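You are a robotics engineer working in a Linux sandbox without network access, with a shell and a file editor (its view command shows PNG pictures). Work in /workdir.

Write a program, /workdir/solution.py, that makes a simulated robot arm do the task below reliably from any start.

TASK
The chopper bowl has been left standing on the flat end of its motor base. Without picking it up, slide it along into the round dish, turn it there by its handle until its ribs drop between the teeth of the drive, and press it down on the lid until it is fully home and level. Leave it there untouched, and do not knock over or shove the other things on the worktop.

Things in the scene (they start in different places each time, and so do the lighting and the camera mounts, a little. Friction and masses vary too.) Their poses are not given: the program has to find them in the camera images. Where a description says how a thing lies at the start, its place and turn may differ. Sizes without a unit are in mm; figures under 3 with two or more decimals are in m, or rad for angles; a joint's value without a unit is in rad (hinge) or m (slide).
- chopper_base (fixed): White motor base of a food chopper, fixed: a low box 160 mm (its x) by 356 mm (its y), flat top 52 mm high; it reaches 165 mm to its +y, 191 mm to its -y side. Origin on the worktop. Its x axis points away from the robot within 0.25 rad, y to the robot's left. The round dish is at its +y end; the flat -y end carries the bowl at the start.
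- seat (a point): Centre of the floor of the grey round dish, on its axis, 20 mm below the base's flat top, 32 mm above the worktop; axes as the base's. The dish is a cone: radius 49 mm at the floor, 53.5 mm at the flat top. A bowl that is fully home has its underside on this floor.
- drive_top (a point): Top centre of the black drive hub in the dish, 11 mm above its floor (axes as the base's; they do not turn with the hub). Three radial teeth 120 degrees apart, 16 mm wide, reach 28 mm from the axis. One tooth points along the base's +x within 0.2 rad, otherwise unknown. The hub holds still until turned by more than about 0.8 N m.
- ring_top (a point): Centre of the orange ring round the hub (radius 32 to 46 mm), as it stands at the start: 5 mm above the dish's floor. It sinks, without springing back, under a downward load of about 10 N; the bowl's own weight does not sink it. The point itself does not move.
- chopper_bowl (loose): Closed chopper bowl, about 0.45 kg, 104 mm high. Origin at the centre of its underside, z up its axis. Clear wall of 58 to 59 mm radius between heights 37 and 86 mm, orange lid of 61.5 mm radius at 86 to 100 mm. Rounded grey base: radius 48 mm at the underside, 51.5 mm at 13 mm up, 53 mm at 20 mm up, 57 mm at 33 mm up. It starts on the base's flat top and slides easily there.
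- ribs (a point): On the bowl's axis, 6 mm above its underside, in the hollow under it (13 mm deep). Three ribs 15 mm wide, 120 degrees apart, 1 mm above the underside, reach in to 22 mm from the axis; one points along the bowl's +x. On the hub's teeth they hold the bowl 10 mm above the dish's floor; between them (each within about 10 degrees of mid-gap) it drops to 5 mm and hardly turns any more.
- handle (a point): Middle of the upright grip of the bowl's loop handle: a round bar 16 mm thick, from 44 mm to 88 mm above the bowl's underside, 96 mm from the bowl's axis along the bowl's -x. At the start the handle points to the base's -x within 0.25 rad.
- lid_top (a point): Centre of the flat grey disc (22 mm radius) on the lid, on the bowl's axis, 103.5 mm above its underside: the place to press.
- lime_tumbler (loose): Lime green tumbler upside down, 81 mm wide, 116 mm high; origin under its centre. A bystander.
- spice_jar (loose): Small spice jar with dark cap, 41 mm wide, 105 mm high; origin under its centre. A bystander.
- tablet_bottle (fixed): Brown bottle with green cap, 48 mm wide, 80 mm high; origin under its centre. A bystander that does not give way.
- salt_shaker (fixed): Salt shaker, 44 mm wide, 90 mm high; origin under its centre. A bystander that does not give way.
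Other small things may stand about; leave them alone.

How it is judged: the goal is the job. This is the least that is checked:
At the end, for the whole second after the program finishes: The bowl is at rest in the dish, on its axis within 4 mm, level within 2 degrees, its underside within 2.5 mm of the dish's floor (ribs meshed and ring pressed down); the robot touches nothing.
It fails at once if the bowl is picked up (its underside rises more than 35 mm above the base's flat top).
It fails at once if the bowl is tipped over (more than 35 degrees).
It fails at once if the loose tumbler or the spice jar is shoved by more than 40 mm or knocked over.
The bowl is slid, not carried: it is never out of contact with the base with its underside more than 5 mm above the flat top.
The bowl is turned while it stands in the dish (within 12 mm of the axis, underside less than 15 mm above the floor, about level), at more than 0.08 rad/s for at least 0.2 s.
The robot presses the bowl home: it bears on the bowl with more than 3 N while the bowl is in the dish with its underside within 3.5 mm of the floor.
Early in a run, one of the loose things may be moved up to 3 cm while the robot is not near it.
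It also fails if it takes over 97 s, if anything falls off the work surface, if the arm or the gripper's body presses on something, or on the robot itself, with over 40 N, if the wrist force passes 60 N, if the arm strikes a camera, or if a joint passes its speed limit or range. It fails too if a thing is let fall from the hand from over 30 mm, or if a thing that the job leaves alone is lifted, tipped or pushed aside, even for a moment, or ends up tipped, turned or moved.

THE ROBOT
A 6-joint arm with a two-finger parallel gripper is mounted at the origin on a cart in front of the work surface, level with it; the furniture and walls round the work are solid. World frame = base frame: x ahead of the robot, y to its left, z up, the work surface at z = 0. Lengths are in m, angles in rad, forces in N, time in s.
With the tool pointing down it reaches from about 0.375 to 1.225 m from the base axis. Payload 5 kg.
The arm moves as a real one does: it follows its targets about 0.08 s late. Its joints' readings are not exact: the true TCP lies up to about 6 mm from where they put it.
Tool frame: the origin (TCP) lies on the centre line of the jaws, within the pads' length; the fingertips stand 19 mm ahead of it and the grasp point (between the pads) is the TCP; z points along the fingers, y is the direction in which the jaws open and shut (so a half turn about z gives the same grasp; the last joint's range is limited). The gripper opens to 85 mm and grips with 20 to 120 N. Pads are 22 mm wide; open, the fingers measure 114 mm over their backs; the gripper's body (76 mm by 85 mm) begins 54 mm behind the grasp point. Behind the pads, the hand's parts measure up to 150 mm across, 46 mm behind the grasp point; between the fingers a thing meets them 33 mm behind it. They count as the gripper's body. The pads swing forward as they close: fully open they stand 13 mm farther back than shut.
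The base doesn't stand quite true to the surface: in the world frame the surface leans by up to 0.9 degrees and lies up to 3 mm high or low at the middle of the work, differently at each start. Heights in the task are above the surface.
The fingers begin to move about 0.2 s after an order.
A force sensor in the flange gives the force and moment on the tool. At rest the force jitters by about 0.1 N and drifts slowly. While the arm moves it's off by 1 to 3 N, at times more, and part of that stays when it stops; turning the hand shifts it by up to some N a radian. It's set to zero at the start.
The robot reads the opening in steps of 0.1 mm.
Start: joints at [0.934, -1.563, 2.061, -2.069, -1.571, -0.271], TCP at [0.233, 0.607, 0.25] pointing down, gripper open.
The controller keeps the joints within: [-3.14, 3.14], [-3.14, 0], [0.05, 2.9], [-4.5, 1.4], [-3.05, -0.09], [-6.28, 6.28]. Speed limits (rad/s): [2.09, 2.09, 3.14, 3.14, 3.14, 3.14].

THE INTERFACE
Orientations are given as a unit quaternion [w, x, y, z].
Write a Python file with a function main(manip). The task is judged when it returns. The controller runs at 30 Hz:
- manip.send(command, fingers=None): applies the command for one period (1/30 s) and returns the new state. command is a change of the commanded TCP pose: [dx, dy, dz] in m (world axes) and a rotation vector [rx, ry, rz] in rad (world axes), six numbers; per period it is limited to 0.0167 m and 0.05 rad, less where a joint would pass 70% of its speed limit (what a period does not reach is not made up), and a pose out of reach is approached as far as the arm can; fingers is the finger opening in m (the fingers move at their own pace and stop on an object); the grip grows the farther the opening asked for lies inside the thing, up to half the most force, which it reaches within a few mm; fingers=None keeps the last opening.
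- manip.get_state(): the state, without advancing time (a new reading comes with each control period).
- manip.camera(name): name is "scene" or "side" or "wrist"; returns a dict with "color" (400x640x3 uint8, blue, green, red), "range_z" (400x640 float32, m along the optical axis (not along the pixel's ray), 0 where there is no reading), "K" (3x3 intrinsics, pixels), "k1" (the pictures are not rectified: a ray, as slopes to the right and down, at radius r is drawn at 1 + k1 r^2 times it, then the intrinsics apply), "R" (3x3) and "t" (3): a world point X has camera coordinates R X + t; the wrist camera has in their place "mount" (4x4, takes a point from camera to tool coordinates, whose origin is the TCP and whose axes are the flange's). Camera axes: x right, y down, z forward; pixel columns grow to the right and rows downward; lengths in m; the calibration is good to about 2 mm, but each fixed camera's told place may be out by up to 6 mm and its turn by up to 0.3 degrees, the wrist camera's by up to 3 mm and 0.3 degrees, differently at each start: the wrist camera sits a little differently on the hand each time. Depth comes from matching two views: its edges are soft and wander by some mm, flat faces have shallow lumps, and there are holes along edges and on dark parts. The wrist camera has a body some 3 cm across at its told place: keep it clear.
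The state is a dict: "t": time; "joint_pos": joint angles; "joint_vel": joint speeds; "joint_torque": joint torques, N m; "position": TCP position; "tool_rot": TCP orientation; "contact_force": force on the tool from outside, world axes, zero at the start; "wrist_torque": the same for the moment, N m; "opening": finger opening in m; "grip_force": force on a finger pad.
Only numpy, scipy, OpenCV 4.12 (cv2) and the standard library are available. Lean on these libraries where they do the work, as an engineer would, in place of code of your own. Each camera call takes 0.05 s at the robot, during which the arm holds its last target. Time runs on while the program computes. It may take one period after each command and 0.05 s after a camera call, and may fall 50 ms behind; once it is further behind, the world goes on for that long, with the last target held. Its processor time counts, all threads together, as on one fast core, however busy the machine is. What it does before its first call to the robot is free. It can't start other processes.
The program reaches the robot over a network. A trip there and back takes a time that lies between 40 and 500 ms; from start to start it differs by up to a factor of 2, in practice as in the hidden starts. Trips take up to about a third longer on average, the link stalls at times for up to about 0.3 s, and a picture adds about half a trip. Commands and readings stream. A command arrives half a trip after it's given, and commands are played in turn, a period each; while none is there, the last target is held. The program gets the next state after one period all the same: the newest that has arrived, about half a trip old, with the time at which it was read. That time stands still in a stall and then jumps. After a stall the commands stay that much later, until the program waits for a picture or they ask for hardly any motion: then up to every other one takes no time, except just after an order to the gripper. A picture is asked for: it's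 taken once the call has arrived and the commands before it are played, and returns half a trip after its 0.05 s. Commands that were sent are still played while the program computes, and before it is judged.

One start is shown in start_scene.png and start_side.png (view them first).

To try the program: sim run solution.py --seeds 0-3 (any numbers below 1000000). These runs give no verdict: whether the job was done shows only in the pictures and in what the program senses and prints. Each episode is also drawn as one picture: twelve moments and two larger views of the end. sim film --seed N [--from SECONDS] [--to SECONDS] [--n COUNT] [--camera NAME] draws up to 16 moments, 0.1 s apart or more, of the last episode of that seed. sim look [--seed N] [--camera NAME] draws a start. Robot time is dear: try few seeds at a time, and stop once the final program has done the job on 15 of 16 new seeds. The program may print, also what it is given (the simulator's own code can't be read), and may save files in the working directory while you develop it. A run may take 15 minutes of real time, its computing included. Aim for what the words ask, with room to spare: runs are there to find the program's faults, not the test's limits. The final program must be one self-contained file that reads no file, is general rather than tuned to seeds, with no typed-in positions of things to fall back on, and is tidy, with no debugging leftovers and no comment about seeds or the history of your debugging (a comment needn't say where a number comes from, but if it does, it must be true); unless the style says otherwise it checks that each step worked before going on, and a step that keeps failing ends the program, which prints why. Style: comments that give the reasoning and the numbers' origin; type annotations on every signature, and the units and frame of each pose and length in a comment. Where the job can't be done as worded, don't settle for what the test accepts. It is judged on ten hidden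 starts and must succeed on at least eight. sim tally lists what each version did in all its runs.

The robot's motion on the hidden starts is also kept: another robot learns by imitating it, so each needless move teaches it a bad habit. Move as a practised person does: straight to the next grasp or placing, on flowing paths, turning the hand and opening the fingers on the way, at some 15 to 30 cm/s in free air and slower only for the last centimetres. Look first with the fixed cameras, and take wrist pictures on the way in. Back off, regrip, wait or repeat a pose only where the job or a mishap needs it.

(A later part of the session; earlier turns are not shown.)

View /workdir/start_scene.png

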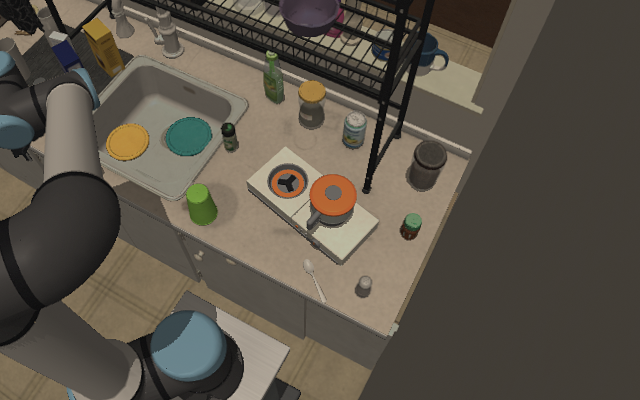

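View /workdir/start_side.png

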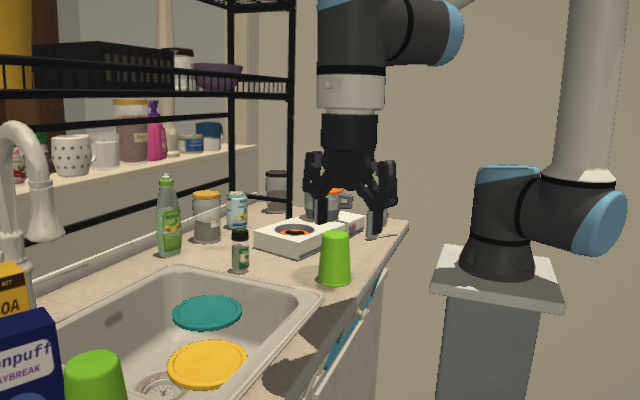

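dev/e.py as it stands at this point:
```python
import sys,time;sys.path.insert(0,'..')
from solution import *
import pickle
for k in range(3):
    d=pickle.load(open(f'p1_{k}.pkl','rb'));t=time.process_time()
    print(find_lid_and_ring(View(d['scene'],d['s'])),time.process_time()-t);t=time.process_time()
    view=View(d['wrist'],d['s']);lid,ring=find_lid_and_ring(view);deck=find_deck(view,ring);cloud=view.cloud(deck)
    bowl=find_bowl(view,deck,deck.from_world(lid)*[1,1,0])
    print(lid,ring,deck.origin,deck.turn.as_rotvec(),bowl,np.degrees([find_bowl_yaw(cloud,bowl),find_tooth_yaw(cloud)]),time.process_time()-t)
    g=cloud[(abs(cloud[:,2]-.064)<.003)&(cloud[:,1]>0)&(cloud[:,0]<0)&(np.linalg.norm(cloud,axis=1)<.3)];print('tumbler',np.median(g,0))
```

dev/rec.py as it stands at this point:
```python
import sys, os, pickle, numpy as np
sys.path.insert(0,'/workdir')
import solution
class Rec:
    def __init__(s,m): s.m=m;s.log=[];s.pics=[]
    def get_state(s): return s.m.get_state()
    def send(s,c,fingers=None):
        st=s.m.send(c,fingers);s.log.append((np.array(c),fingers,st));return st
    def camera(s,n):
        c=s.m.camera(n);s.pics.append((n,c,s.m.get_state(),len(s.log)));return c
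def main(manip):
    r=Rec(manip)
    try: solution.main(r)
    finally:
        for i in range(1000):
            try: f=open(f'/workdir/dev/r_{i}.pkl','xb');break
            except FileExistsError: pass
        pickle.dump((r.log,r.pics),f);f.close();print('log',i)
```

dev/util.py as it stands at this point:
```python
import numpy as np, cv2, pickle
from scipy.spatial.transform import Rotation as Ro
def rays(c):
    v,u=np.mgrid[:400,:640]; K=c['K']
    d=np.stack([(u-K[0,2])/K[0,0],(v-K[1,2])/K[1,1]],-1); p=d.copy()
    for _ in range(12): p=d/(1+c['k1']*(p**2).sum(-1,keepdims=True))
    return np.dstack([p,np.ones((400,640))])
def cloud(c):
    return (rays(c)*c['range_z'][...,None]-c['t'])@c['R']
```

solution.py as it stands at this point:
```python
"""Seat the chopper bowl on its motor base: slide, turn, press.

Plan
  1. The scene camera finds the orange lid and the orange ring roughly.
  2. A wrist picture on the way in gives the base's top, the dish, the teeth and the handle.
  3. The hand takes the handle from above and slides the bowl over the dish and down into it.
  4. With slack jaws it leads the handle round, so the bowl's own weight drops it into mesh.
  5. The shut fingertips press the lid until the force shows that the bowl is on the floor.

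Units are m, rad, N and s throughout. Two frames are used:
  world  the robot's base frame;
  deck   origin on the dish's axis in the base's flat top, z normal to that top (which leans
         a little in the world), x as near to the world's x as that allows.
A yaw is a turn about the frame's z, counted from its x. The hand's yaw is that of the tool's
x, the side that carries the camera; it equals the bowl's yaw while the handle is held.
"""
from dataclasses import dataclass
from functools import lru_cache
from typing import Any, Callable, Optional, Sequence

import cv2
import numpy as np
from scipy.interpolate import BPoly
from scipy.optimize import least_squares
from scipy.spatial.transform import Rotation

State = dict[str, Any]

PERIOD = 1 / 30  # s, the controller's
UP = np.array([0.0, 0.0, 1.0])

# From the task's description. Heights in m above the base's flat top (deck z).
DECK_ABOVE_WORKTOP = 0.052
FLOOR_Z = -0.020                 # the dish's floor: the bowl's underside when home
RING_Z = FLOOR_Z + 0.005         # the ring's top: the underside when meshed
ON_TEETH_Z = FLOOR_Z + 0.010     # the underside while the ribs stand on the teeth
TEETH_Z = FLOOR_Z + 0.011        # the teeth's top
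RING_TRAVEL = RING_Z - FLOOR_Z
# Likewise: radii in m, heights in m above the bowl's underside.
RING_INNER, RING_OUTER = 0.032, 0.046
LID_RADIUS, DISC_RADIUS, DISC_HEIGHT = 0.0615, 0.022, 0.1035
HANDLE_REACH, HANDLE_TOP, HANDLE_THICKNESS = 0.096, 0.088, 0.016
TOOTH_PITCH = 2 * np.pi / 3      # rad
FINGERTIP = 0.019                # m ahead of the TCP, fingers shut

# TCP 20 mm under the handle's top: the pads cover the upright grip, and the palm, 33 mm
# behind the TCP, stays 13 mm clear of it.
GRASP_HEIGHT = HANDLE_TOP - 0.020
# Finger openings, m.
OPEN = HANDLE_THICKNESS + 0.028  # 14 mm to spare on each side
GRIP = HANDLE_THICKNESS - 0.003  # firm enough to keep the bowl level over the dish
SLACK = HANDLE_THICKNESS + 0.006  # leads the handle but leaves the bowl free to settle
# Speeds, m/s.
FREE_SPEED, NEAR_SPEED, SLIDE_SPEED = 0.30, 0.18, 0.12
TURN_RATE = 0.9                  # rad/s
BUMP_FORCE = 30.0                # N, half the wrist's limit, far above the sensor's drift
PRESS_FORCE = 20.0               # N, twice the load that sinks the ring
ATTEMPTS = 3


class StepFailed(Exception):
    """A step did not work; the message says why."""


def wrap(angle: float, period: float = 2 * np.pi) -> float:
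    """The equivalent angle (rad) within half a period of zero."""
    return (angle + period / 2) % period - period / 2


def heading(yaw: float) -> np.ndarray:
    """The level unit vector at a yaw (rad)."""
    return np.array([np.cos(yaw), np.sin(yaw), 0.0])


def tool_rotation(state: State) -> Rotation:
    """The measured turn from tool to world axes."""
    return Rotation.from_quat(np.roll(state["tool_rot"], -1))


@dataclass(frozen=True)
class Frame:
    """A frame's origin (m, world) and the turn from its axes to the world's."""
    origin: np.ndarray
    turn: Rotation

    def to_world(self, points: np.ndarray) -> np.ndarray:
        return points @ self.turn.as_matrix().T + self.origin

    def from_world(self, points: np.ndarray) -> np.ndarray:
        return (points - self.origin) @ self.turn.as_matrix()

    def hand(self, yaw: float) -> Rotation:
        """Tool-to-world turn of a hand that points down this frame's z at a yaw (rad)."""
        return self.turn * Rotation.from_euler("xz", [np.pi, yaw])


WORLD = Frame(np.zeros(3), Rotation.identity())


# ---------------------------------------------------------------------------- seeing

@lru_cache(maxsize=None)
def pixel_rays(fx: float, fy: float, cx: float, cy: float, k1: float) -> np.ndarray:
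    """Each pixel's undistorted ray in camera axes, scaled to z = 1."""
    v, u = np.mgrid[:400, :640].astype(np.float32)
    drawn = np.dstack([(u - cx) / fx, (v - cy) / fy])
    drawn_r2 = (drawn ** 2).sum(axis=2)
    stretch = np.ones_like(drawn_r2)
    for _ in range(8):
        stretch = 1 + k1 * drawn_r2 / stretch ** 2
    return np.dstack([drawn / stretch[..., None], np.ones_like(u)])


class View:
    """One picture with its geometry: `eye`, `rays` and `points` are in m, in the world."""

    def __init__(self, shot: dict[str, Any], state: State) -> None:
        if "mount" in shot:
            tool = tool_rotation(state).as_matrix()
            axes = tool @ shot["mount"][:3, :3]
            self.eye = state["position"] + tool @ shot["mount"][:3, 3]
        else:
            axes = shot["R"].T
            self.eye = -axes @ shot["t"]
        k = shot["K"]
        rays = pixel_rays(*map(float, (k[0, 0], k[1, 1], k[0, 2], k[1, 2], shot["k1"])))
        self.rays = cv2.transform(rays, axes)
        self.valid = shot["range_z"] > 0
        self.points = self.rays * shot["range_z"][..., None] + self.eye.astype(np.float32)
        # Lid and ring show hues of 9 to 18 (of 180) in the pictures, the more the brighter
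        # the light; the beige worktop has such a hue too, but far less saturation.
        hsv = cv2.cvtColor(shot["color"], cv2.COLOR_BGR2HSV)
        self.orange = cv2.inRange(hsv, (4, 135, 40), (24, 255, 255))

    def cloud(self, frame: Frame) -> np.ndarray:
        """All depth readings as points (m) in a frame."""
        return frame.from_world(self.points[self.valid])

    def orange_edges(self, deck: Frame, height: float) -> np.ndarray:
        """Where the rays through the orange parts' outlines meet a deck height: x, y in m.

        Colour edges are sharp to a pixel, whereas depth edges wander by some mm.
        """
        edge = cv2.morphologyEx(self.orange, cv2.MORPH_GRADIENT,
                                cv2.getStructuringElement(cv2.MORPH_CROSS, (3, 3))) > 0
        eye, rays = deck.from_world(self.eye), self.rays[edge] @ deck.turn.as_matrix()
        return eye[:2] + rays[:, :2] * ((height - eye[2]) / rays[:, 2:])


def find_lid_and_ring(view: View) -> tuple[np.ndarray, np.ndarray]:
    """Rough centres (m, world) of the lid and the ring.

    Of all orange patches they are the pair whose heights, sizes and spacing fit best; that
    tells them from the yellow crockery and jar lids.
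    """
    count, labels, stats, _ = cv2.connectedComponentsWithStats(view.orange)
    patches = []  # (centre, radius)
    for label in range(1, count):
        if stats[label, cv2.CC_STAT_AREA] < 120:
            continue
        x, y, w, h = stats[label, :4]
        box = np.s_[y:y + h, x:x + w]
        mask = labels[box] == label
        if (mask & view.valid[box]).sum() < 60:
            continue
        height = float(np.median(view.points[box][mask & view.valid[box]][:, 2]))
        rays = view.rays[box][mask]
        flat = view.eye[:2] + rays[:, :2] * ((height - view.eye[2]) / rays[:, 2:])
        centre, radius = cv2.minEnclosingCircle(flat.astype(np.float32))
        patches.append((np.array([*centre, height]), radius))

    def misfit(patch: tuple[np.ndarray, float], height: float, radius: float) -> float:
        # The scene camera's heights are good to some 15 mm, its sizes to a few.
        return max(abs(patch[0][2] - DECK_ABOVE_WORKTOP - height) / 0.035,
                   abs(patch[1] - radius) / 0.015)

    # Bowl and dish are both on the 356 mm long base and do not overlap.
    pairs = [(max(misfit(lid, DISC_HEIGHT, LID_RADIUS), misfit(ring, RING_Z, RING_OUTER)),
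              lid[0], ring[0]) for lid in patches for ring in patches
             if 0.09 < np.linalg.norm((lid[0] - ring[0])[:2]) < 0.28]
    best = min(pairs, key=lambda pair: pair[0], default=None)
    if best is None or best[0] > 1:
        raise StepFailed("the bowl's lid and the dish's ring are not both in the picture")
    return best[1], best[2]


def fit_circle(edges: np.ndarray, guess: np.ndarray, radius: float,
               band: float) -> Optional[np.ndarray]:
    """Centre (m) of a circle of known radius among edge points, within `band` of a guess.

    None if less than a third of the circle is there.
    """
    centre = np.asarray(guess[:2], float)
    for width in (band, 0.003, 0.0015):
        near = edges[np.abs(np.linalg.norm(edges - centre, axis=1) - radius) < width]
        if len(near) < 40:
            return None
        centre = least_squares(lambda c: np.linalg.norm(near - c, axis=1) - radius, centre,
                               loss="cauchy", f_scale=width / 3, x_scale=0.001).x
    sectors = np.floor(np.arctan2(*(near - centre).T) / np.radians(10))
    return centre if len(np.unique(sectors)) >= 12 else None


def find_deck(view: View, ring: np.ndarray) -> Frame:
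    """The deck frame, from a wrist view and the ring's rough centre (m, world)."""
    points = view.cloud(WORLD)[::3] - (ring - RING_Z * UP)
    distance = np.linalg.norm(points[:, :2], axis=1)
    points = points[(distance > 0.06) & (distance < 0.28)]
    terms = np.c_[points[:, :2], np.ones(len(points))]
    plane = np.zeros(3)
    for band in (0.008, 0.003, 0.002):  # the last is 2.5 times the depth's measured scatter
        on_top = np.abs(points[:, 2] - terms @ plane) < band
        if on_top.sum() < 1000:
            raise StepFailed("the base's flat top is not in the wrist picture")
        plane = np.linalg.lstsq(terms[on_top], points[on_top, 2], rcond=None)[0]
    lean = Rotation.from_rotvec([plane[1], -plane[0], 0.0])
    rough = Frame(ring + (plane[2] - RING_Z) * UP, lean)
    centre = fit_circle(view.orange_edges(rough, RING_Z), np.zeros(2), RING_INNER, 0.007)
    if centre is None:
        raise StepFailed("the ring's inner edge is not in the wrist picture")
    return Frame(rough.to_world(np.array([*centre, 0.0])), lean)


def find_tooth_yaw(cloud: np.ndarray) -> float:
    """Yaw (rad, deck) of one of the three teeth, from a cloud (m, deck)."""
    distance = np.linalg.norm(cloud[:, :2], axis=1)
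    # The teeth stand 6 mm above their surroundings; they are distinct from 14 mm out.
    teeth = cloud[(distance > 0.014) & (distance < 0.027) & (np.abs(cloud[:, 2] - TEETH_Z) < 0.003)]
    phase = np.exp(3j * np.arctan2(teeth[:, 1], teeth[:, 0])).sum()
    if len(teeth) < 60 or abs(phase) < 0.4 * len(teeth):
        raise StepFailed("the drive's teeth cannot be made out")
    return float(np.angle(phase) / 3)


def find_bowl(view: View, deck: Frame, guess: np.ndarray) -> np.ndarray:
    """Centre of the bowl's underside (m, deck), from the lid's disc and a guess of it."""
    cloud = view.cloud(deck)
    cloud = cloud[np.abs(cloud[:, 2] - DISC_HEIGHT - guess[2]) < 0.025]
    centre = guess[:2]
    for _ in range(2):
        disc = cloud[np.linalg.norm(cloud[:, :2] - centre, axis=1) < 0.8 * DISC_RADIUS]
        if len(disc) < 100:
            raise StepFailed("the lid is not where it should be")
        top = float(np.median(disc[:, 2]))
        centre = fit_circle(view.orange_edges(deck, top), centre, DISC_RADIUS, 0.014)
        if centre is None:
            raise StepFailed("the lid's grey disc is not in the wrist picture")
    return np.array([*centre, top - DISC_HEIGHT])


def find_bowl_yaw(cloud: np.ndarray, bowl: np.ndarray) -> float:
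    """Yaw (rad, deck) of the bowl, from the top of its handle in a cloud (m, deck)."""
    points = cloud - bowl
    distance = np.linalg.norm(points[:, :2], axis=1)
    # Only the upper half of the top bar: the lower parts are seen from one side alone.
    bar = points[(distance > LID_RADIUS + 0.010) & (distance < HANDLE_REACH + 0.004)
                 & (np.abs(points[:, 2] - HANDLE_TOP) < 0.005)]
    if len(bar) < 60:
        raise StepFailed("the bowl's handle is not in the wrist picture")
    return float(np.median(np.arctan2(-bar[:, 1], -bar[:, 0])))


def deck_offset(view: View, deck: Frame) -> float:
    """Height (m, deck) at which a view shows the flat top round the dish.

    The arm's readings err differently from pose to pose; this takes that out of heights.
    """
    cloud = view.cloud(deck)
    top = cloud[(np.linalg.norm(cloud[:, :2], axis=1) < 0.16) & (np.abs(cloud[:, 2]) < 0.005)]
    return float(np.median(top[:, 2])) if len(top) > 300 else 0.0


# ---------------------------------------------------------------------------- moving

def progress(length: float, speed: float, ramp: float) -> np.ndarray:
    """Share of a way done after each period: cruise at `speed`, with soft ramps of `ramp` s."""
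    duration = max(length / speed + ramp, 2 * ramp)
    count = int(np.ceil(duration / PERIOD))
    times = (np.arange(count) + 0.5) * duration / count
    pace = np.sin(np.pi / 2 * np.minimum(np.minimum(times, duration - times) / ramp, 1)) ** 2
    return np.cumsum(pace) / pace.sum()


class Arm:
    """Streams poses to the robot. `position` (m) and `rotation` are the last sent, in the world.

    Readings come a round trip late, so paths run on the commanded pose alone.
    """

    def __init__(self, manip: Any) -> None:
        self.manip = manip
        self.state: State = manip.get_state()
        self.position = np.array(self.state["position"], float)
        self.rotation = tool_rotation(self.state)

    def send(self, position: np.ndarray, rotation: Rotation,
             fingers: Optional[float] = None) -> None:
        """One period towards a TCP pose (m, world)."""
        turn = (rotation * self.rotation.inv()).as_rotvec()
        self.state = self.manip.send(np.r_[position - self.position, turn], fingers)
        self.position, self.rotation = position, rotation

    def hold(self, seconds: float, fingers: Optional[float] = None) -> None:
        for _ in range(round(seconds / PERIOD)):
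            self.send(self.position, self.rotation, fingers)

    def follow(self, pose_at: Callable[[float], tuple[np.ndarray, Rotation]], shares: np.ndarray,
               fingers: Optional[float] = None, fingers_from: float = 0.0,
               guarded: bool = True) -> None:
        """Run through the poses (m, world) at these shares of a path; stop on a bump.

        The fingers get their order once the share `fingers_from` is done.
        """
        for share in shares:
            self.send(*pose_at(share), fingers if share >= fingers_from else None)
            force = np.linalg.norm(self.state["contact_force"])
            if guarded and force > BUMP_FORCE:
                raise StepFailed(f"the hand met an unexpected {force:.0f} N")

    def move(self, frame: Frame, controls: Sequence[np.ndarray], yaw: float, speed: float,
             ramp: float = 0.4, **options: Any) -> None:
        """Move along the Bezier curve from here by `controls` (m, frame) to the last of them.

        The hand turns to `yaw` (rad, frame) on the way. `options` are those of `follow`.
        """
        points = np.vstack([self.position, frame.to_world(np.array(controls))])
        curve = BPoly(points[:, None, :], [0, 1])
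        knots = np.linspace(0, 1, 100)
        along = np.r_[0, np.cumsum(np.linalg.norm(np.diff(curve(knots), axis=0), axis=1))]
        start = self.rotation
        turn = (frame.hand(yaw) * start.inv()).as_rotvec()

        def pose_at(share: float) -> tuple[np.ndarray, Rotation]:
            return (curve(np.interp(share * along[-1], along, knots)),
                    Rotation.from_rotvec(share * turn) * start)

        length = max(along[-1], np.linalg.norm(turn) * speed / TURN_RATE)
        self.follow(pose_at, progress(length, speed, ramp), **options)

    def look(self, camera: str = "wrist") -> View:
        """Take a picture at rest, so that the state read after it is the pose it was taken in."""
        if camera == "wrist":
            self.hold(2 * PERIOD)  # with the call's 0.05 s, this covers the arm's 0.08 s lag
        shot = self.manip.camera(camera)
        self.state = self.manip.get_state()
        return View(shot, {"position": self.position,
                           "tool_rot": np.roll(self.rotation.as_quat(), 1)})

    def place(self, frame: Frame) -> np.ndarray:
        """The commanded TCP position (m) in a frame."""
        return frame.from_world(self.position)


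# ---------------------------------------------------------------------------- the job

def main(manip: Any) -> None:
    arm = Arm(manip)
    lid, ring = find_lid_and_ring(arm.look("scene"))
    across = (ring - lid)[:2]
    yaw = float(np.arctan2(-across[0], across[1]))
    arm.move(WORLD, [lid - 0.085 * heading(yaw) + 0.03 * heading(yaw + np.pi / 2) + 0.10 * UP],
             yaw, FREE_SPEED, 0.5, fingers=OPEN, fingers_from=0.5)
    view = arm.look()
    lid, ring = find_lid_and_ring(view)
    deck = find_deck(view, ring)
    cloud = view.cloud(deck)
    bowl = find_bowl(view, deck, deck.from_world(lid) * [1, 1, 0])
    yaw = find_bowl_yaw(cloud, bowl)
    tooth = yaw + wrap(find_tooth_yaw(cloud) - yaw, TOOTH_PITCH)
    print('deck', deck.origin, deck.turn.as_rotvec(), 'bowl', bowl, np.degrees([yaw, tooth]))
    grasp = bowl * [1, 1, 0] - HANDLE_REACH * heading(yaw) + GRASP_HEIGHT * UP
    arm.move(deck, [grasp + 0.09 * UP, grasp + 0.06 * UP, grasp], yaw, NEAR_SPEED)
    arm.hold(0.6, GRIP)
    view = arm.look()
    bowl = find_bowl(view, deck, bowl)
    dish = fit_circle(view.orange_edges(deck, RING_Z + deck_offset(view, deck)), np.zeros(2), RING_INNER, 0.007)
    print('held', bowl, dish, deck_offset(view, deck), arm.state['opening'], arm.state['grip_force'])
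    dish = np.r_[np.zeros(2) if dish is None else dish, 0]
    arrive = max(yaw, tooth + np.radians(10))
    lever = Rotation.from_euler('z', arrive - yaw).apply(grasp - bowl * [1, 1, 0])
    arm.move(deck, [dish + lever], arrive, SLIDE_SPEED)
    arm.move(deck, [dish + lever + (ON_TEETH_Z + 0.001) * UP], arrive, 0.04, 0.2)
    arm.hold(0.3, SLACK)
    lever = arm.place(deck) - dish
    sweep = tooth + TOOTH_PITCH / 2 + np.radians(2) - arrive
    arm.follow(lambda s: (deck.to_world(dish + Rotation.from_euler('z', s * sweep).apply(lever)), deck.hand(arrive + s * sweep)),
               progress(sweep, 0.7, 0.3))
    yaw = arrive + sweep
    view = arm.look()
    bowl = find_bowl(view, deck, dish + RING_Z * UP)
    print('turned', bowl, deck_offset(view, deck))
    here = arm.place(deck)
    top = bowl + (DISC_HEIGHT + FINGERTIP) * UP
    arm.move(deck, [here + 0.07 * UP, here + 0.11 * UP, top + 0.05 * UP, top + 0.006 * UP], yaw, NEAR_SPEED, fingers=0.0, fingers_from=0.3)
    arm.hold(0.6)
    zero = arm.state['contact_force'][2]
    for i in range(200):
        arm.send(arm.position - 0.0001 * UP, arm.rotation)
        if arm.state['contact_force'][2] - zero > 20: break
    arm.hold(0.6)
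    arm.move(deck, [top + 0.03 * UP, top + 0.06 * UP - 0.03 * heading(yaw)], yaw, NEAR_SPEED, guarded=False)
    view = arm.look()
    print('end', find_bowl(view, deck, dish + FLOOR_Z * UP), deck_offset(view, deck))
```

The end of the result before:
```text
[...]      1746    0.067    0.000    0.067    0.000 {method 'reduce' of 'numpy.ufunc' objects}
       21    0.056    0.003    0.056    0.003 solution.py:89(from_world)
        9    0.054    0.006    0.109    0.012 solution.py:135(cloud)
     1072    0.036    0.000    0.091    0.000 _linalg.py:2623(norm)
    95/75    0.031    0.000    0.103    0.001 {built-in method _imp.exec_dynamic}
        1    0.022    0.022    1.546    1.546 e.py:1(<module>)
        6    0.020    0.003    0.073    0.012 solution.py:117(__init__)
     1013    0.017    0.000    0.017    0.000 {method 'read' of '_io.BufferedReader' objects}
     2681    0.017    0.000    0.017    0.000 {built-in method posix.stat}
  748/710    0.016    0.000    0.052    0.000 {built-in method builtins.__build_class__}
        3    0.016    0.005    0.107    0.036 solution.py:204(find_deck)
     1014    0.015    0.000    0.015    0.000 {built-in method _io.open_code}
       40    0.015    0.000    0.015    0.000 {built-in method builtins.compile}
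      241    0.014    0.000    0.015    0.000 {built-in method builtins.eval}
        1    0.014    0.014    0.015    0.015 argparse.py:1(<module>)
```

```bash
cd /workdir; python3 - <<'E'
s=open('solution.py').read()
s=s.replace('''        return frame.from_world(self.points[self.valid])
''','''        back = frame.turn.inv()
        points = cv2.transform(self.points, np.c_[back.as_matrix(), -back.apply(frame.origin)])
        return points.reshape(-1, 3).compress(self.valid.ravel(), axis=0)
''')
s=s.replace("cv2.minEnclosingCircle(flat.astype(np.float32))","cv2.minEnclosingCircle(cv2.convexHull(flat.astype(np.float32)))")
s=s.replace("view.cloud(WORLD)[::3]","view.cloud(WORLD)[::11]").replace("on_top.sum() < 1000","on_top.sum() < 300")
s=s.replace('''    distance = np.linalg.norm(cloud[:, :2], axis=1)
    # The teeth stand 6 mm above their surroundings; they are distinct from 14 mm out.
    teeth = cloud[(distance > 0.014) & (distance < 0.027) & (np.abs(cloud[:, 2] - TEETH_Z) < 0.003)]
''','''    # The teeth stand 6 mm above their surroundings; they are distinct from 14 mm out.
    teeth = annulus(cloud, TEETH_Z * UP, 0.014, 0.027, 0.003)
''')
s=s.replace('''def find_lid_and_ring(''','''def annulus(cloud: np.ndarray, centre: np.ndarray, inner: float, outer: float,
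            band: float) -> np.ndarray:
    """The points between two radii and within `band` of a centre's height, relative to it (m)."""
    points = cloud[np.abs(cloud[:, 2] - centre[2]) < band] - centre
    distance = np.hypot(points[:, 0], points[:, 1])
    return points[(distance >= inner) & (distance < outer)]


def find_lid_and_ring(''',1)
s=s.replace('''    points = view.cloud(WORLD)[::11] - (ring - RING_Z * UP)
    distance = np.linalg.norm(points[:, :2], axis=1)
    points = points[(distance > 0.06) & (distance < 0.28)]
''','''    points = annulus(view.cloud(WORLD), ring - RING_Z * UP, 0.06, 0.28, 0.015)[::9]
''')
s=s.replace('''    cloud = cloud[np.abs(cloud[:, 2] - DISC_HEIGHT - guess[2]) < 0.025]
    centre = guess[:2]
''','''    centre, top = guess[:2], guess[2] + DISC_HEIGHT
''').replace('''cloud[np.linalg.norm(cloud[:, :2] - centre, axis=1) < 0.8 * DISC_RADIUS]''','''annulus(cloud, np.array([*centre, top]), 0.0, 0.8 * DISC_RADIUS, 0.025)''').replace("top = float(np.median(disc[:, 2]))","top += float(np.median(disc[:, 2]))")
s=s.replace('''    points = cloud - bowl
    distance = np.linalg.norm(points[:, :2], axis=1)
''','').replace('''points[(distance > LID_RADIUS + 0.010) & (distance < HANDLE_REACH + 0.004)
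                 & (np.abs(points[:, 2] - HANDLE_TOP) < 0.005)]''','annulus(cloud, bowl + HANDLE_TOP * UP, LID_RADIUS + 0.010, HANDLE_REACH + 0.004, 0.005)')
s=s.replace('''    cloud = view.cloud(deck)
    top = cloud[(np.linalg.norm(cloud[:, :2], axis=1) < 0.16) & (np.abs(cloud[:, 2]) < 0.005)]
''','''    top = annulus(view.cloud(deck), np.zeros(3), 0.06, 0.16, 0.005)
''')
open('solution.py','w').write(s)
E
cd dev; python3 e.py; cd ..; sim run dev/rec.py --seeds 1
```

```text
(array([ 0.54295754, -0.04417309,  0.14100146]), array([0.51105219, 0.12814502, 0.02938801])) 0.03234460300000008
[ 0.53614342 -0.04586798  0.15548849] [0.50241637 0.12164109 0.03860359] [0.50281624 0.12217695 0.05377034] [-0.00784506  0.01583851  0.        ] [ 3.27516673e-02 -1.70080439e-01 -1.46253765e-04] [ 9.67324129 13.34251596] 0.11598173200000006
tumbler [-0.11995602  0.12807885  0.06377374]
(array([ 0.51539797, -0.10137866,  0.15313292]), array([0.55027759, 0.05933316, 0.04061604])) 0.014856843000000008
[ 0.52005756 -0.10848603  0.15347318] [0.55107975 0.04783431 0.03694165] [0.55101848 0.04818452 0.05214092] [0.00114729 0.00012531 0.        ] [-0.03040233 -0.1585293   0.00037324] [-25.42908069 -17.91353737] 0.0764842830000001
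tumbler [-0.13511555  0.18786035  0.06395201]
(array([ 0.51660866, -0.1077803 ,  0.14276397]), array([0.55684555, 0.06731876, 0.02869427])) 0.01484912099999991
[ 0.51498079 -0.10675122  0.15515155] [0.55106777 0.06149155 0.03979781] [0.55118157 0.06208848 0.05479891] [ 0.00052063 -0.01135877  0.        ] [-0.03493689 -0.17087432 -0.00031669] [-9.61601872 -4.60815452] 0.06253145300000007
tumbler [-0.18368658  0.19020954  0.06304359]
seed 1: ran (19.32 s, 0.08 s of it while the program computed)
  peaks (forces smoothed over 0.04 s; joint_speed as a share of its limit): {'wrist_N': 47.68, 'joint_speed': 0.36}
  printed:
    deck [0.50282131 0.12212063 0.05377787] [-0.00720035  0.01577001  0.        ] bowl [ 3.28200387e-02 -1.70036746e-01  2.58695483e-05] [ 9.33934377 13.1097967 ]
    held [ 0.03394017 -0.16838934 -0.00069782] [0.00053276 0.00065794] -0.0005740003543905914 0.014732 58.34949754178524
    turned [ 0.00182063 -0.00237505 -0.01532166] 0.0007119601941667497
    end [-0.0002737  -0.00291923 -0.01873661] 0.0011357762850821018
    log 0
seed 1 drawn, picture: /workdir/pics/film_5_1.png
1 run
```

View /workdir/pics/film_5_1.png

```bash
cd /workdir/dev; cat > show.py <<'E'
import sys;from util import *
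log,pics=pickle.load(open(f'r_{sys.argv[1]}.pkl','rb'))
a,b,st=map(int,sys.argv[2:5])
np.set_printoptions(precision=1,suppress=True,linewidth=200,floatmode='fixed')
cmd=np.cumsum([l[0] for l in log],0)[:,:3]+pics[0][2]['position']
print([(p[3],p[2]['t']) for p in pics])
for i in range(a,min(b,len(log)),st):
    c,f,s=log[i];print(i,'%.2f'%s['t'],cmd[i]*1e3,s['position']*1e3,s['contact_force'],s['wrist_torque']*10,f,'%.1f %.0f'%(s['opening']*1e3,s['grip_force']))
ims=[p[1]['color'] for p in pics[1:]]
while len(ims)%2: ims.append(ims[0]*0)
cv2.imwrite('v.png',np.vstack([np.hstack(ims[i:i+2]) for i in range(0,len(ims),2)]))
E
python3 show.py 0 110 600 3
```

View /workdir/dev/v.png

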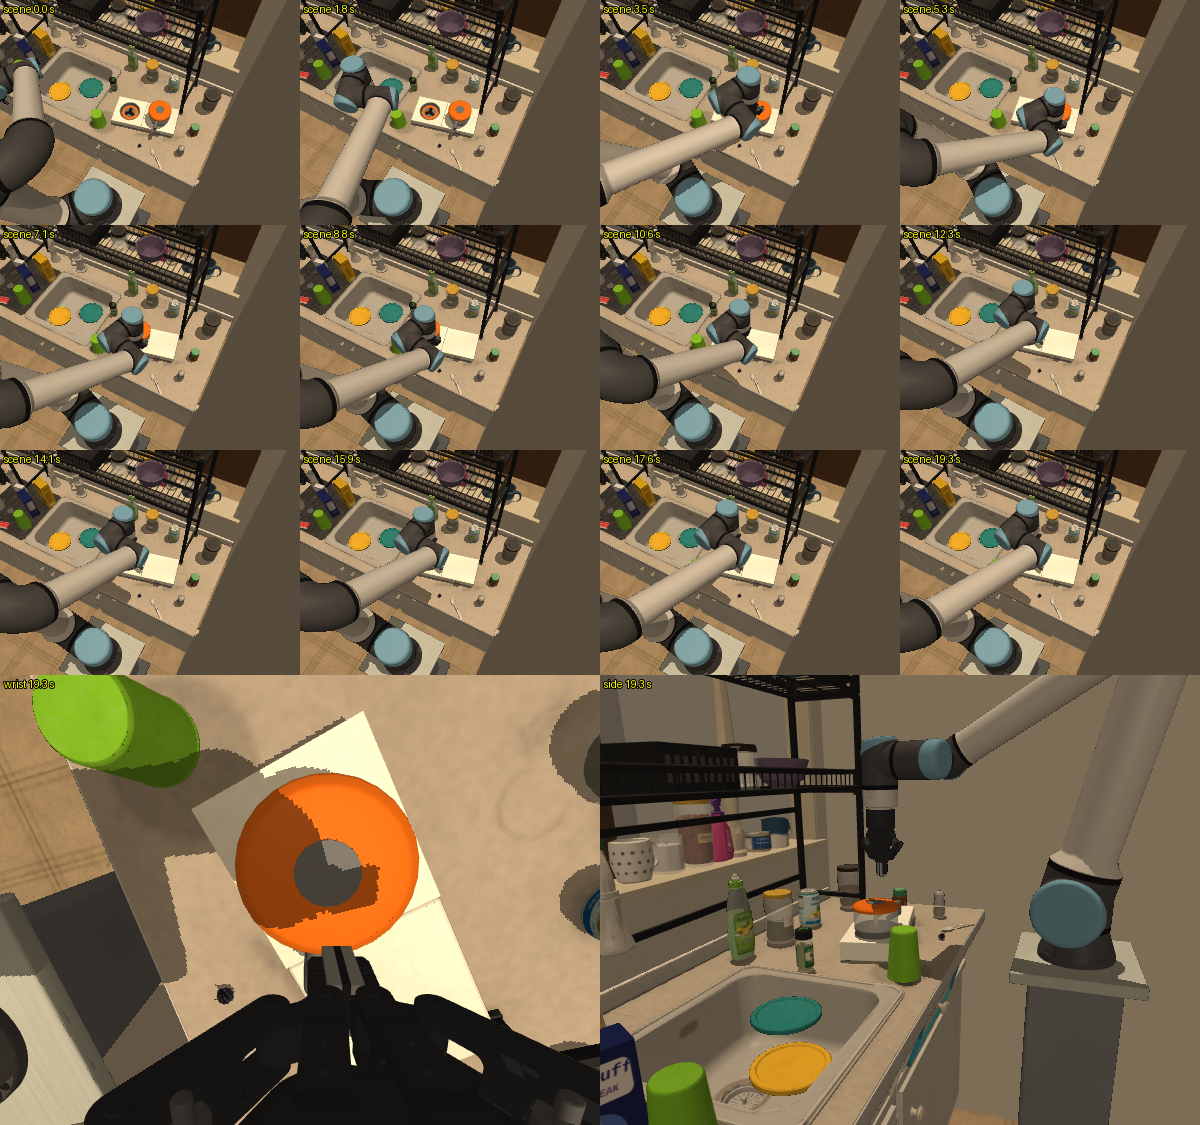

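```text
[(0, 0.2583), (85, 3.475), (139, 5.7583), (261, 10.2333), (479, 17.9167)]
110 4.42 [442.2 -62.9 137.3] [444.3 -59.2 191.6] [-4.0 -1.2  1.5] [-0.5  0.2 -0.2] None 43.9 0
113 4.53 [442.1 -63.0 127.7] [443.2 -61.6 173.0] [-2.6  0.1  0.7] [-0.3  0.3 -0.2] None 43.9 0
116 4.62 [442.0 -63.0 124.3] [442.6 -62.6 155.5] [-2.8 -0.8  0.4] [-0.1  0.1 -0.3] None 43.9 0
119 4.72 [442.0 -63.0 124.1] [442.2 -62.8 139.7] [-4.1 -0.6  0.2] [ 0.0 -0.0 -0.1] 0.013000000000000001 43.9 0
122 4.83 [442.0 -63.0 124.1] [441.9 -62.9 129.1] [-4.3  0.1 -1.0] [-0.0 -0.0 -0.1] 0.013000000000000001 43.9 0
125 4.92 [442.0 -63.0 124.1] [441.8 -62.9 124.7] [-4.7 -0.4 -0.6] [ 0.1  0.0 -0.2] 0.013000000000000001 43.9 0
128 5.03 [442.0 -63.0 124.1] [441.9 -63.0 124.0] [-4.5 -0.7  0.3] [ 0.0  0.0 -0.2] 0.013000000000000001 43.9 0
131 5.13 [442.0 -63.0 124.1] [442.0 -63.0 124.0] [-4.3 -0.4  0.3] [-0.1 -0.1 -0.2] 0.013000000000000001 41.5 0
134 5.23 [442.0 -63.0 124.1] [442.0 -63.0 124.1] [-4.6 -0.4  0.4] [ 0.0  0.0 -0.2] 0.013000000000000001 26.9 0
137 5.32 [442.0 -63.0 124.1] [442.0 -63.0 124.1] [-8.7 -2.0  7.1] [-3.6 10.2 -0.6] None 15.0 45
140 5.83 [442.0 -62.8 124.1] [442.1 -63.1 124.2] [-6.7 -0.7  4.1] [-0.4  5.5 -0.6] None 14.7 58
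143 5.92 [441.6 -60.5 124.1] [442.1 -63.1 124.2] [-6.7 -1.0  3.9] [-0.5  5.5 -0.6] None 14.7 58
146 6.02 [440.4 -54.1 124.0] [442.1 -63.1 124.2] [-6.6 -0.6  3.8] [-0.5  5.5 -0.6] None 14.7 58
149 6.11 [438.6 -43.9 124.0] [442.1 -62.9 124.2] [-5.2 -2.1  2.1] [-5.3  1.2 -1.1] None 14.7 58
152 6.23 [436.4 -32.3 123.9] [441.7 -60.5 124.2] [-4.4 -2.5  0.6] [-7.1 -1.4 -2.1] None 14.7 58
155 6.33 [434.3 -20.7 123.9] [440.7 -54.7 124.2] [-4.5 -3.5 -0.1] [-7.1 -1.4 -2.1] None 14.7 58
158 6.42 [432.2  -9.0 123.8] [439.1 -45.9 124.2] [-3.7 -2.5  1.9] [-6.8 -1.6 -2.1] None 14.7 58
161 6.53 [430.1   2.6 123.8] [436.9 -33.5 124.2] [-3.2 -3.6  1.9] [-6.7 -1.8 -2.0] None 14.7 59
164 6.63 [428.0  14.2 123.7] [434.6 -20.9 124.2] [-3.3 -3.1  2.5] [-5.6 -1.7 -1.4] None 14.7 59
167 6.73 [425.9  25.9 123.7] [432.6  -9.2 124.1] [-3.9 -5.2  3.7] [-7.7 -2.1 -2.0] None 14.7 59
170 6.83 [423.8  37.5 123.6] [430.7   1.4 124.1] [-3.7 -3.4  1.5] [-8.8 -2.7 -2.1] None 14.7 59
173 6.92 [421.7  49.2 123.6] [428.6  13.0 124.1] [-4.5 -3.1  3.3] [-8.9 -2.6 -2.0] None 14.7 59
176 7.03 [419.6  60.8 123.5] [426.5  24.7 124.1] [-3.4 -4.2  4.2] [-10.0  -3.0  -2.2] None 14.7 59
179 7.12 [417.6  71.8 123.5] [424.5  36.3 124.1] [-3.8 -2.8  5.5] [-10.8  -3.2  -2.2] None 14.7 59
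182 7.22 [416.2  79.6 123.5] [422.6  46.9 124.1] [-2.8 -3.9  4.1] [-11.7  -3.4  -2.1] None 14.7 59
185 7.31 [415.5  83.2 123.4] [420.7  57.6 124.0] [-3.8 -5.3  5.4] [-12.5  -3.5  -2.1] None 14.7 59
188 7.42 [415.4  83.7 123.4] [418.3  70.5 124.0] [-3.7 -4.2  4.6] [-12.9  -2.9  -2.1] None 14.7 59
191 7.53 [415.4  83.7 122.8] [416.7  78.6 123.8] [-3.7 -3.1  2.5] [-10.2  -3.9  -2.2] None 14.7 59
194 7.62 [415.4  83.7 119.6] [415.3  82.9 123.2] [-2.4 -0.5 -4.8] [-1.5 -0.1 -0.5] None 14.6 59
197 7.72 [415.3  83.7 115.9] [415.2  83.7 123.2] [-1.3 -2.0 -4.5] [-5.5 -1.8 -1.4] None 14.6 59
200 7.83 [415.3  83.7 114.5] [415.3  83.7 122.6] [-1.7 -0.9 -2.8] [-3.2 -2.0 -1.3] None 14.6 59
203 7.91 [415.3  83.7 114.4] [415.4  83.7 120.4] [-0.4 -1.7 -2.5] [-3.0 -6.6 -1.9] 0.022 14.6 59
206 8.03 [415.3  83.7 114.4] [415.5  83.6 116.4] [-5.8 -2.1  4.3] [-4.5  1.6 -1.2] 0.022 14.6 60
209 8.13 [415.3  83.7 114.4] [415.4  83.6 114.7] [-7.1 -1.9  7.2] [-2.2  5.3  0.1] 0.022 14.6 60
212 8.22 [415.4  83.5 114.4] [415.5  83.6 114.7] [-7.3 -1.7  7.6] [-1.7  6.1  0.3] None 14.6 61
215 8.31 [416.3  81.4 114.4] [415.5  83.6 114.7] [-5.6 -1.5  4.5] [-1.8  3.2 -0.1] None 15.2 31
218 8.43 [418.8  76.6 114.4] [415.3  83.7 114.5] [-3.5 -0.8  0.4] [-0.1 -0.1 -0.1] None 22.0 0
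221 8.53 [422.3  70.7 114.4] [415.4  83.5 114.4] [-3.6 -0.3  0.2] [0.3 0.1 0.1] None 22.0 0
224 8.63 [426.1  65.1 114.4] [416.3  81.5 114.4] [-4.0  0.4  0.4] [ 0.6  0.2 -0.1] None 22.0 0
227 8.72 [430.4  59.8 114.4] [418.3  77.4 114.4] [-3.6 -0.1 -0.4] [1.3 1.4 0.1] None 22.0 0
230 8.82 [435.0  54.8 114.3] [421.3  72.2 114.4] [-3.2 -1.3 -0.0] [0.8 1.0 0.0] None 22.0 0
233 8.93 [439.9  50.1 114.3] [425.4  66.1 114.4] [-4.2 -0.0 -0.9] [0.5 1.1 0.0] None 22.0 0
236 9.03 [445.2  45.8 114.2] [429.6  60.7 114.3] [-2.9 -1.4 -0.7] [0.4 1.2 0.1] None 22.0 0
239 9.11 [450.7  41.9 114.2] [433.4  56.5 114.3] [-2.9 -1.2  0.1] [0.4 1.2 0.0] None 22.0 0
242 9.23 [456.5  38.3 114.1] [439.5  50.5 114.3] [-1.4 -0.2  0.6] [0.3 1.2 0.2] None 22.0 0
245 9.33 [462.6  35.2 114.0] [444.7  46.2 114.2] [-2.0 -0.6  0.2] [0.3 0.9 0.1] None 22.0 0
248 9.39 [468.8  32.5 114.0] [447.9  43.8 114.2] [-2.1 -0.4 -1.2] [0.2 0.4 0.0] None 22.0 0
251 9.53 [475.1  30.3 113.9] [456.0  38.7 114.1] [-2.5  2.1 -0.5] [3.8 1.6 0.0] None 22.0 0
254 9.62 [479.4  29.1 113.8] [461.5  35.7 114.0] [-1.6 -0.8  1.2] [0.1 2.1 0.1] None 22.0 0
257 9.72 [480.7  28.7 113.8] [467.1  33.2 113.9] [-1.4 -0.1  0.4] [-0.1  3.4  0.2] None 22.0 1
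260 9.81 [480.7  28.7 113.8] [472.9  31.0 113.8] [-0.3 -0.6  1.9] [-0.0  3.2  0.2] None 22.0 1
263 10.32 [480.7  28.7 114.6] [480.5  28.7 113.7] [-0.9  0.3  0.2] [-0.6  3.5 -0.1] None 22.0 1
266 10.43 [480.8  28.8 120.0] [480.5  28.8 113.7] [-0.8  0.4  0.2] [-0.4  3.4 -0.0] None 22.0 1
269 10.53 [481.0  29.0 131.8] [480.5  28.7 113.7] [-1.0  0.2 -0.2] [-0.2  3.1 -0.1] None 22.0 1
272 10.62 [481.4  29.8 148.4] [480.5  28.8 114.6] [ 0.5  0.7 -1.5] [ 0.5  1.6 -0.1] None 22.0 0
275 10.73 [482.4  32.4 165.8] [480.5  28.9 120.9] [-0.1  0.2 -1.8] [ 0.2  0.7 -0.0] None 22.0 0
278 10.82 [484.2  38.3 182.3] [480.7  29.1 131.9] [-0.8  2.2 -0.7] [ 0.2  0.9 -0.1] 0.0 22.0 0
281 10.93 [487.4  49.4 195.4] [481.4  30.1 149.7] [0.8 0.7 0.8] [-0.4 -0.1 -0.0] 0.0 22.0 0
284 11.03 [491.8  64.9 202.2] [482.5  32.5 165.6] [-0.8 -0.2  1.7] [ 0.0 -0.3 -0.0] 0.0 22.0 0
287 11.12 [496.4  81.9 202.4] [484.2  37.9 181.0] [ 0.3 -0.2 -0.6] [-1.2  0.2 -0.1] 0.0 22.0 0
290 11.20 [500.7  98.2 197.4] [486.5  45.4 191.4] [-0.2 -0.1  1.4] [-1.1  0.1 -0.0] 0.0 17.3 0
293 11.32 [504.3 111.9 187.7] [491.7  63.6 201.7] [0.1 1.8 0.8] [-0.4 -0.1 -0.0] 0.0 0.4 0
296 11.43 [506.1 119.0 176.1] [496.7  81.8 202.4] [-0.4 -0.6 -0.4] [ 0.2 -0.2 -0.0] 0.0 0.0 0
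299 11.53 [506.4 120.5 168.9] [500.7  96.7 198.0] [ 0.8 -0.7 -0.1] [ 0.5 -0.5 -0.0] 0.0 0.0 0
302 11.63 [506.4 120.6 167.0] [504.5 111.5 187.7] [-0.4  1.0  0.4] [ 1.6 -0.7 -0.1] 0.0 0.0 0
305 11.72 [506.4 120.6 166.9] [506.0 118.3 177.3] [ 0.4  0.2 -0.1] [ 1.4 -0.6 -0.0] None 0.0 0
308 11.82 [506.4 120.6 166.9] [506.2 120.5 169.4] [ 0.7  0.9 -0.4] [ 0.4 -0.3 -0.0] None 0.0 0
311 11.93 [506.4 120.6 166.9] [506.2 120.6 166.9] [0.7 0.3 0.1] [ 0.1 -0.3 -0.1] None 0.0 0
314 12.03 [506.4 120.6 166.9] [506.4 120.6 166.8] [0.9 0.0 0.1] [ 0.1 -0.3 -0.1] None 0.0 0
317 12.12 [506.4 120.6 166.9] [506.4 120.6 166.9] [1.0 0.0 0.0] [ 0.2 -0.3 -0.0] None 0.0 0
320 12.22 [506.4 120.6 166.9] [506.4 120.6 166.9] [0.7 0.0 0.4] [ 0.0 -0.2 -0.1] None 0.0 0
323 12.33 [506.4 120.6 166.7] [506.4 120.6 166.9] [0.7 0.0 0.2] [-0.0 -0.3 -0.0] None 0.0 0
326 12.40 [506.4 120.6 166.4] [506.4 120.6 166.9] [0.7 0.0 0.2] [ 0.1 -0.3 -0.0] None 0.0 0
329 12.50 [506.4 120.6 166.1] [506.4 120.6 166.9] [0.8 0.3 0.0] [ 0.1 -0.3 -0.1] None 0.0 0
332 12.62 [506.4 120.6 165.8] [506.4 120.6 166.8] [0.7 0.3 0.3] [ 0.1 -0.3 -0.1] None 0.0 0
335 12.72 [506.4 120.6 165.5] [506.4 120.6 166.5] [0.5 0.2 0.4] [ 0.2 -0.2 -0.0] None 0.0 0
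338 12.82 [506.4 120.6 165.2] [506.4 120.6 166.2] [0.7 0.4 0.3] [ 0.1 -0.3 -0.0] None 0.0 0
341 12.93 [506.4 120.6 164.9] [506.4 120.6 165.9] [0.8 0.3 0.5] [ 0.1 -0.3 -0.0] None 0.0 0
344 13.01 [506.4 120.6 164.6] [506.4 120.6 165.6] [0.5 0.0 0.5] [ 0.2 -0.2 -0.0] None 0.0 0
347 13.12 [506.4 120.6 164.3] [506.4 120.6 165.3] [0.8 0.7 0.6] [ 0.1 -0.2 -0.1] None 0.0 0
350 13.22 [506.4 120.6 164.0] [506.4 120.6 165.0] [0.6 0.3 0.3] [ 0.0 -0.3 -0.1] None 0.0 0
353 13.31 [506.4 120.6 163.7] [506.4 120.6 164.7] [0.8 0.5 0.4] [ 0.1 -0.3 -0.1] None 0.0 0
356 13.41 [506.4 120.6 163.4] [506.4 120.6 164.4] [0.5 0.2 0.2] [ 0.2 -0.3  0.0] None 0.0 0
359 13.52 [506.4 120.6 163.1] [506.4 120.6 164.1] [0.6 0.7 0.6] [ 0.1 -0.4 -0.1] None 0.0 0
362 13.63 [506.4 120.6 162.8] [506.4 120.6 163.8] [0.6 0.2 0.2] [ 0.2 -0.2 -0.1] None 0.0 0
365 13.71 [506.4 120.6 162.5] [506.4 120.6 163.5] [0.6 0.5 0.3] [ 0.1 -0.3 -0.1] None 0.0 0
368 13.82 [506.4 120.6 162.2] [506.4 120.6 163.2] [ 0.9  0.5 -0.0] [ 0.1 -0.3 -0.1] None 0.0 0
371 13.93 [506.4 120.6 161.9] [506.4 120.6 162.9] [ 0.6  0.9 -0.0] [ 0.1 -0.2 -0.1] None 0.0 0
374 14.03 [506.4 120.6 161.6] [506.4 120.6 162.6] [0.7 0.8 0.0] [ 0.1 -0.2 -0.0] None 0.0 0
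377 14.13 [506.4 120.6 161.3] [506.4 120.6 162.3] [0.5 0.8 0.1] [ 0.1 -0.3 -0.1] None 0.0 0
380 14.22 [506.4 120.6 161.0] [506.4 120.6 162.0] [0.7 0.8 0.4] [ 0.1 -0.3 -0.0] None 0.0 0
383 14.33 [506.4 120.6 160.7] [506.4 120.6 161.7] [0.1 0.6 2.8] [ 0.6  1.1 -0.1] None 0.0 1
386 14.41 [506.4 120.6 160.4] [506.6 120.6 161.6] [-1.2  1.1  5.8] [ 1.1  4.6 -0.1] None 0.0 3
389 14.53 [506.4 120.6 160.1] [506.7 120.6 161.4] [-2.4  1.4  7.4] [ 1.6  8.0 -0.0] None 0.0 4
392 14.62 [506.4 120.6 159.8] [506.7 120.6 161.1] [-2.9  1.6  8.7] [ 2.3 10.5 -0.1] None 0.0 4
395 14.70 [506.4 120.6 159.5] [506.7 120.6 160.9] [-3.4  1.8  9.9] [ 3.1 12.7 -0.2] None 0.0 5
398 14.82 [506.4 120.6 159.2] [506.7 120.6 160.6] [-5.0  1.9 12.1] [ 4.4 16.9 -0.1] None 0.0 6
401 14.93 [506.4 120.6 158.9] [506.7 120.6 160.3] [-6.3  2.5 13.4] [ 5.6 20.1 -0.0] None 0.0 7
404 15.03 [506.4 120.6 158.6] [506.7 120.7 160.0] [-7.1  2.7 14.4] [ 7.0 22.8 -0.2] None 0.0 7
407 15.13 [506.4 120.6 158.3] [506.6 120.7 159.7] [-8.1  3.3 15.6] [ 8.4 25.5 -0.3] None 0.0 8
410 15.23 [506.4 120.6 158.0] [506.6 120.7 159.4] [-8.1  3.5 15.4] [ 8.4 24.8 -0.3] None 0.0 7
413 15.33 [506.4 120.6 157.7] [506.6 120.7 159.1] [-8.8  3.8 15.9] [ 9.7 27.5 -0.3] None 0.0 8
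416 15.41 [506.4 120.6 157.4] [506.6 120.7 158.9] [-7.5  3.3 15.0] [ 8.6 24.2 -0.2] None 0.0 7
419 15.52 [506.4 120.6 157.1] [506.6 120.7 158.6] [-8.5  4.0 16.2] [ 9.9 27.4 -0.4] None 0.0 8
422 15.63 [506.4 120.6 156.8] [506.6 120.7 158.2] [-8.1  3.5 15.1] [ 9.2 25.2 -0.3] None 0.0 8
425 15.72 [506.4 120.6 156.5] [506.6 120.7 158.0] [-7.3  3.5 14.7] [ 8.7 23.8 -0.2] None 0.0 7
428 15.82 [506.4 120.6 156.2] [506.6 120.7 157.7] [-8.8  4.1 15.7] [ 9.7 27.2 -0.2] None 0.0 8
431 15.93 [506.4 120.6 155.9] [506.6 120.7 157.4] [-8.5  3.7 15.6] [ 8.7 25.7 -0.2] None -0.0 8
434 16.01 [506.4 120.6 155.7] [506.7 120.7 157.2] [-11.9   3.7  22.1] [ 9.9 35.9 -0.3] None -0.0 11
437 16.13 [506.4 120.6 155.7] [506.8 120.7 157.1] [-16.9   4.2  31.0] [10.9 50.3 -0.3] None -0.0 15
440 16.23 [506.4 120.6 155.7] [506.9 120.7 157.1] [-20.5   4.4  37.7] [11.4 60.9 -0.2] None -0.0 19
443 16.32 [506.4 120.6 155.7] [507.0 120.7 157.0] [-22.8   4.7  42.2] [11.8 68.7 -0.3] None -0.0 21
446 16.43 [506.4 120.6 155.7] [507.0 120.7 157.0] [-22.6   4.3  41.5] [11.7 68.4 -0.2] None -0.0 21
449 16.52 [506.4 120.6 155.7] [507.0 120.7 157.0] [-22.8   4.3  41.4] [11.5 68.2 -0.3] None -0.0 20
452 16.62 [506.4 120.6 155.8] [507.0 120.7 157.0] [-22.6   4.4  41.4] [11.5 68.1 -0.3] None -0.0 20
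455 16.71 [506.4 120.5 157.6] [507.0 120.7 157.0] [-22.6   4.4  41.2] [11.5 68.1 -0.2] None -0.0 20
458 16.82 [506.4 120.1 164.9] [507.0 120.7 157.0] [-22.9   4.3  41.7] [11.5 68.1 -0.2] None -0.0 20
461 16.92 [505.9 117.6 178.1] [507.0 120.7 157.1] [-21.7   4.3  39.7] [11.4 65.6 -0.3] None -0.0 20
464 17.02 [504.4 111.5 194.0] [506.6 120.6 157.8] [-0.0  0.4 -0.6] [ 0.1 -0.2  0.1] None 0.0 0
467 17.12 [502.3 103.1 207.9] [506.2 120.2 163.5] [ 0.4  1.2 -1.2] [ 0.4 -0.2 -0.1] None 0.0 0
470 17.22 [500.6  95.9 216.9] [505.8 118.3 174.5] [ 0.7  1.4 -2.1] [ 0.7 -0.3 -0.0] None 0.0 0
473 17.33 [499.7  92.5 220.7] [504.5 111.9 192.6] [ 0.3 -0.2 -2.0] [ 0.6 -0.4 -0.1] None 0.0 0
476 17.42 [499.6  92.0 221.3] [503.0 105.2 204.7] [ 0.2 -0.0 -0.3] [-0.0 -0.2  0.0] None 0.0 0
```

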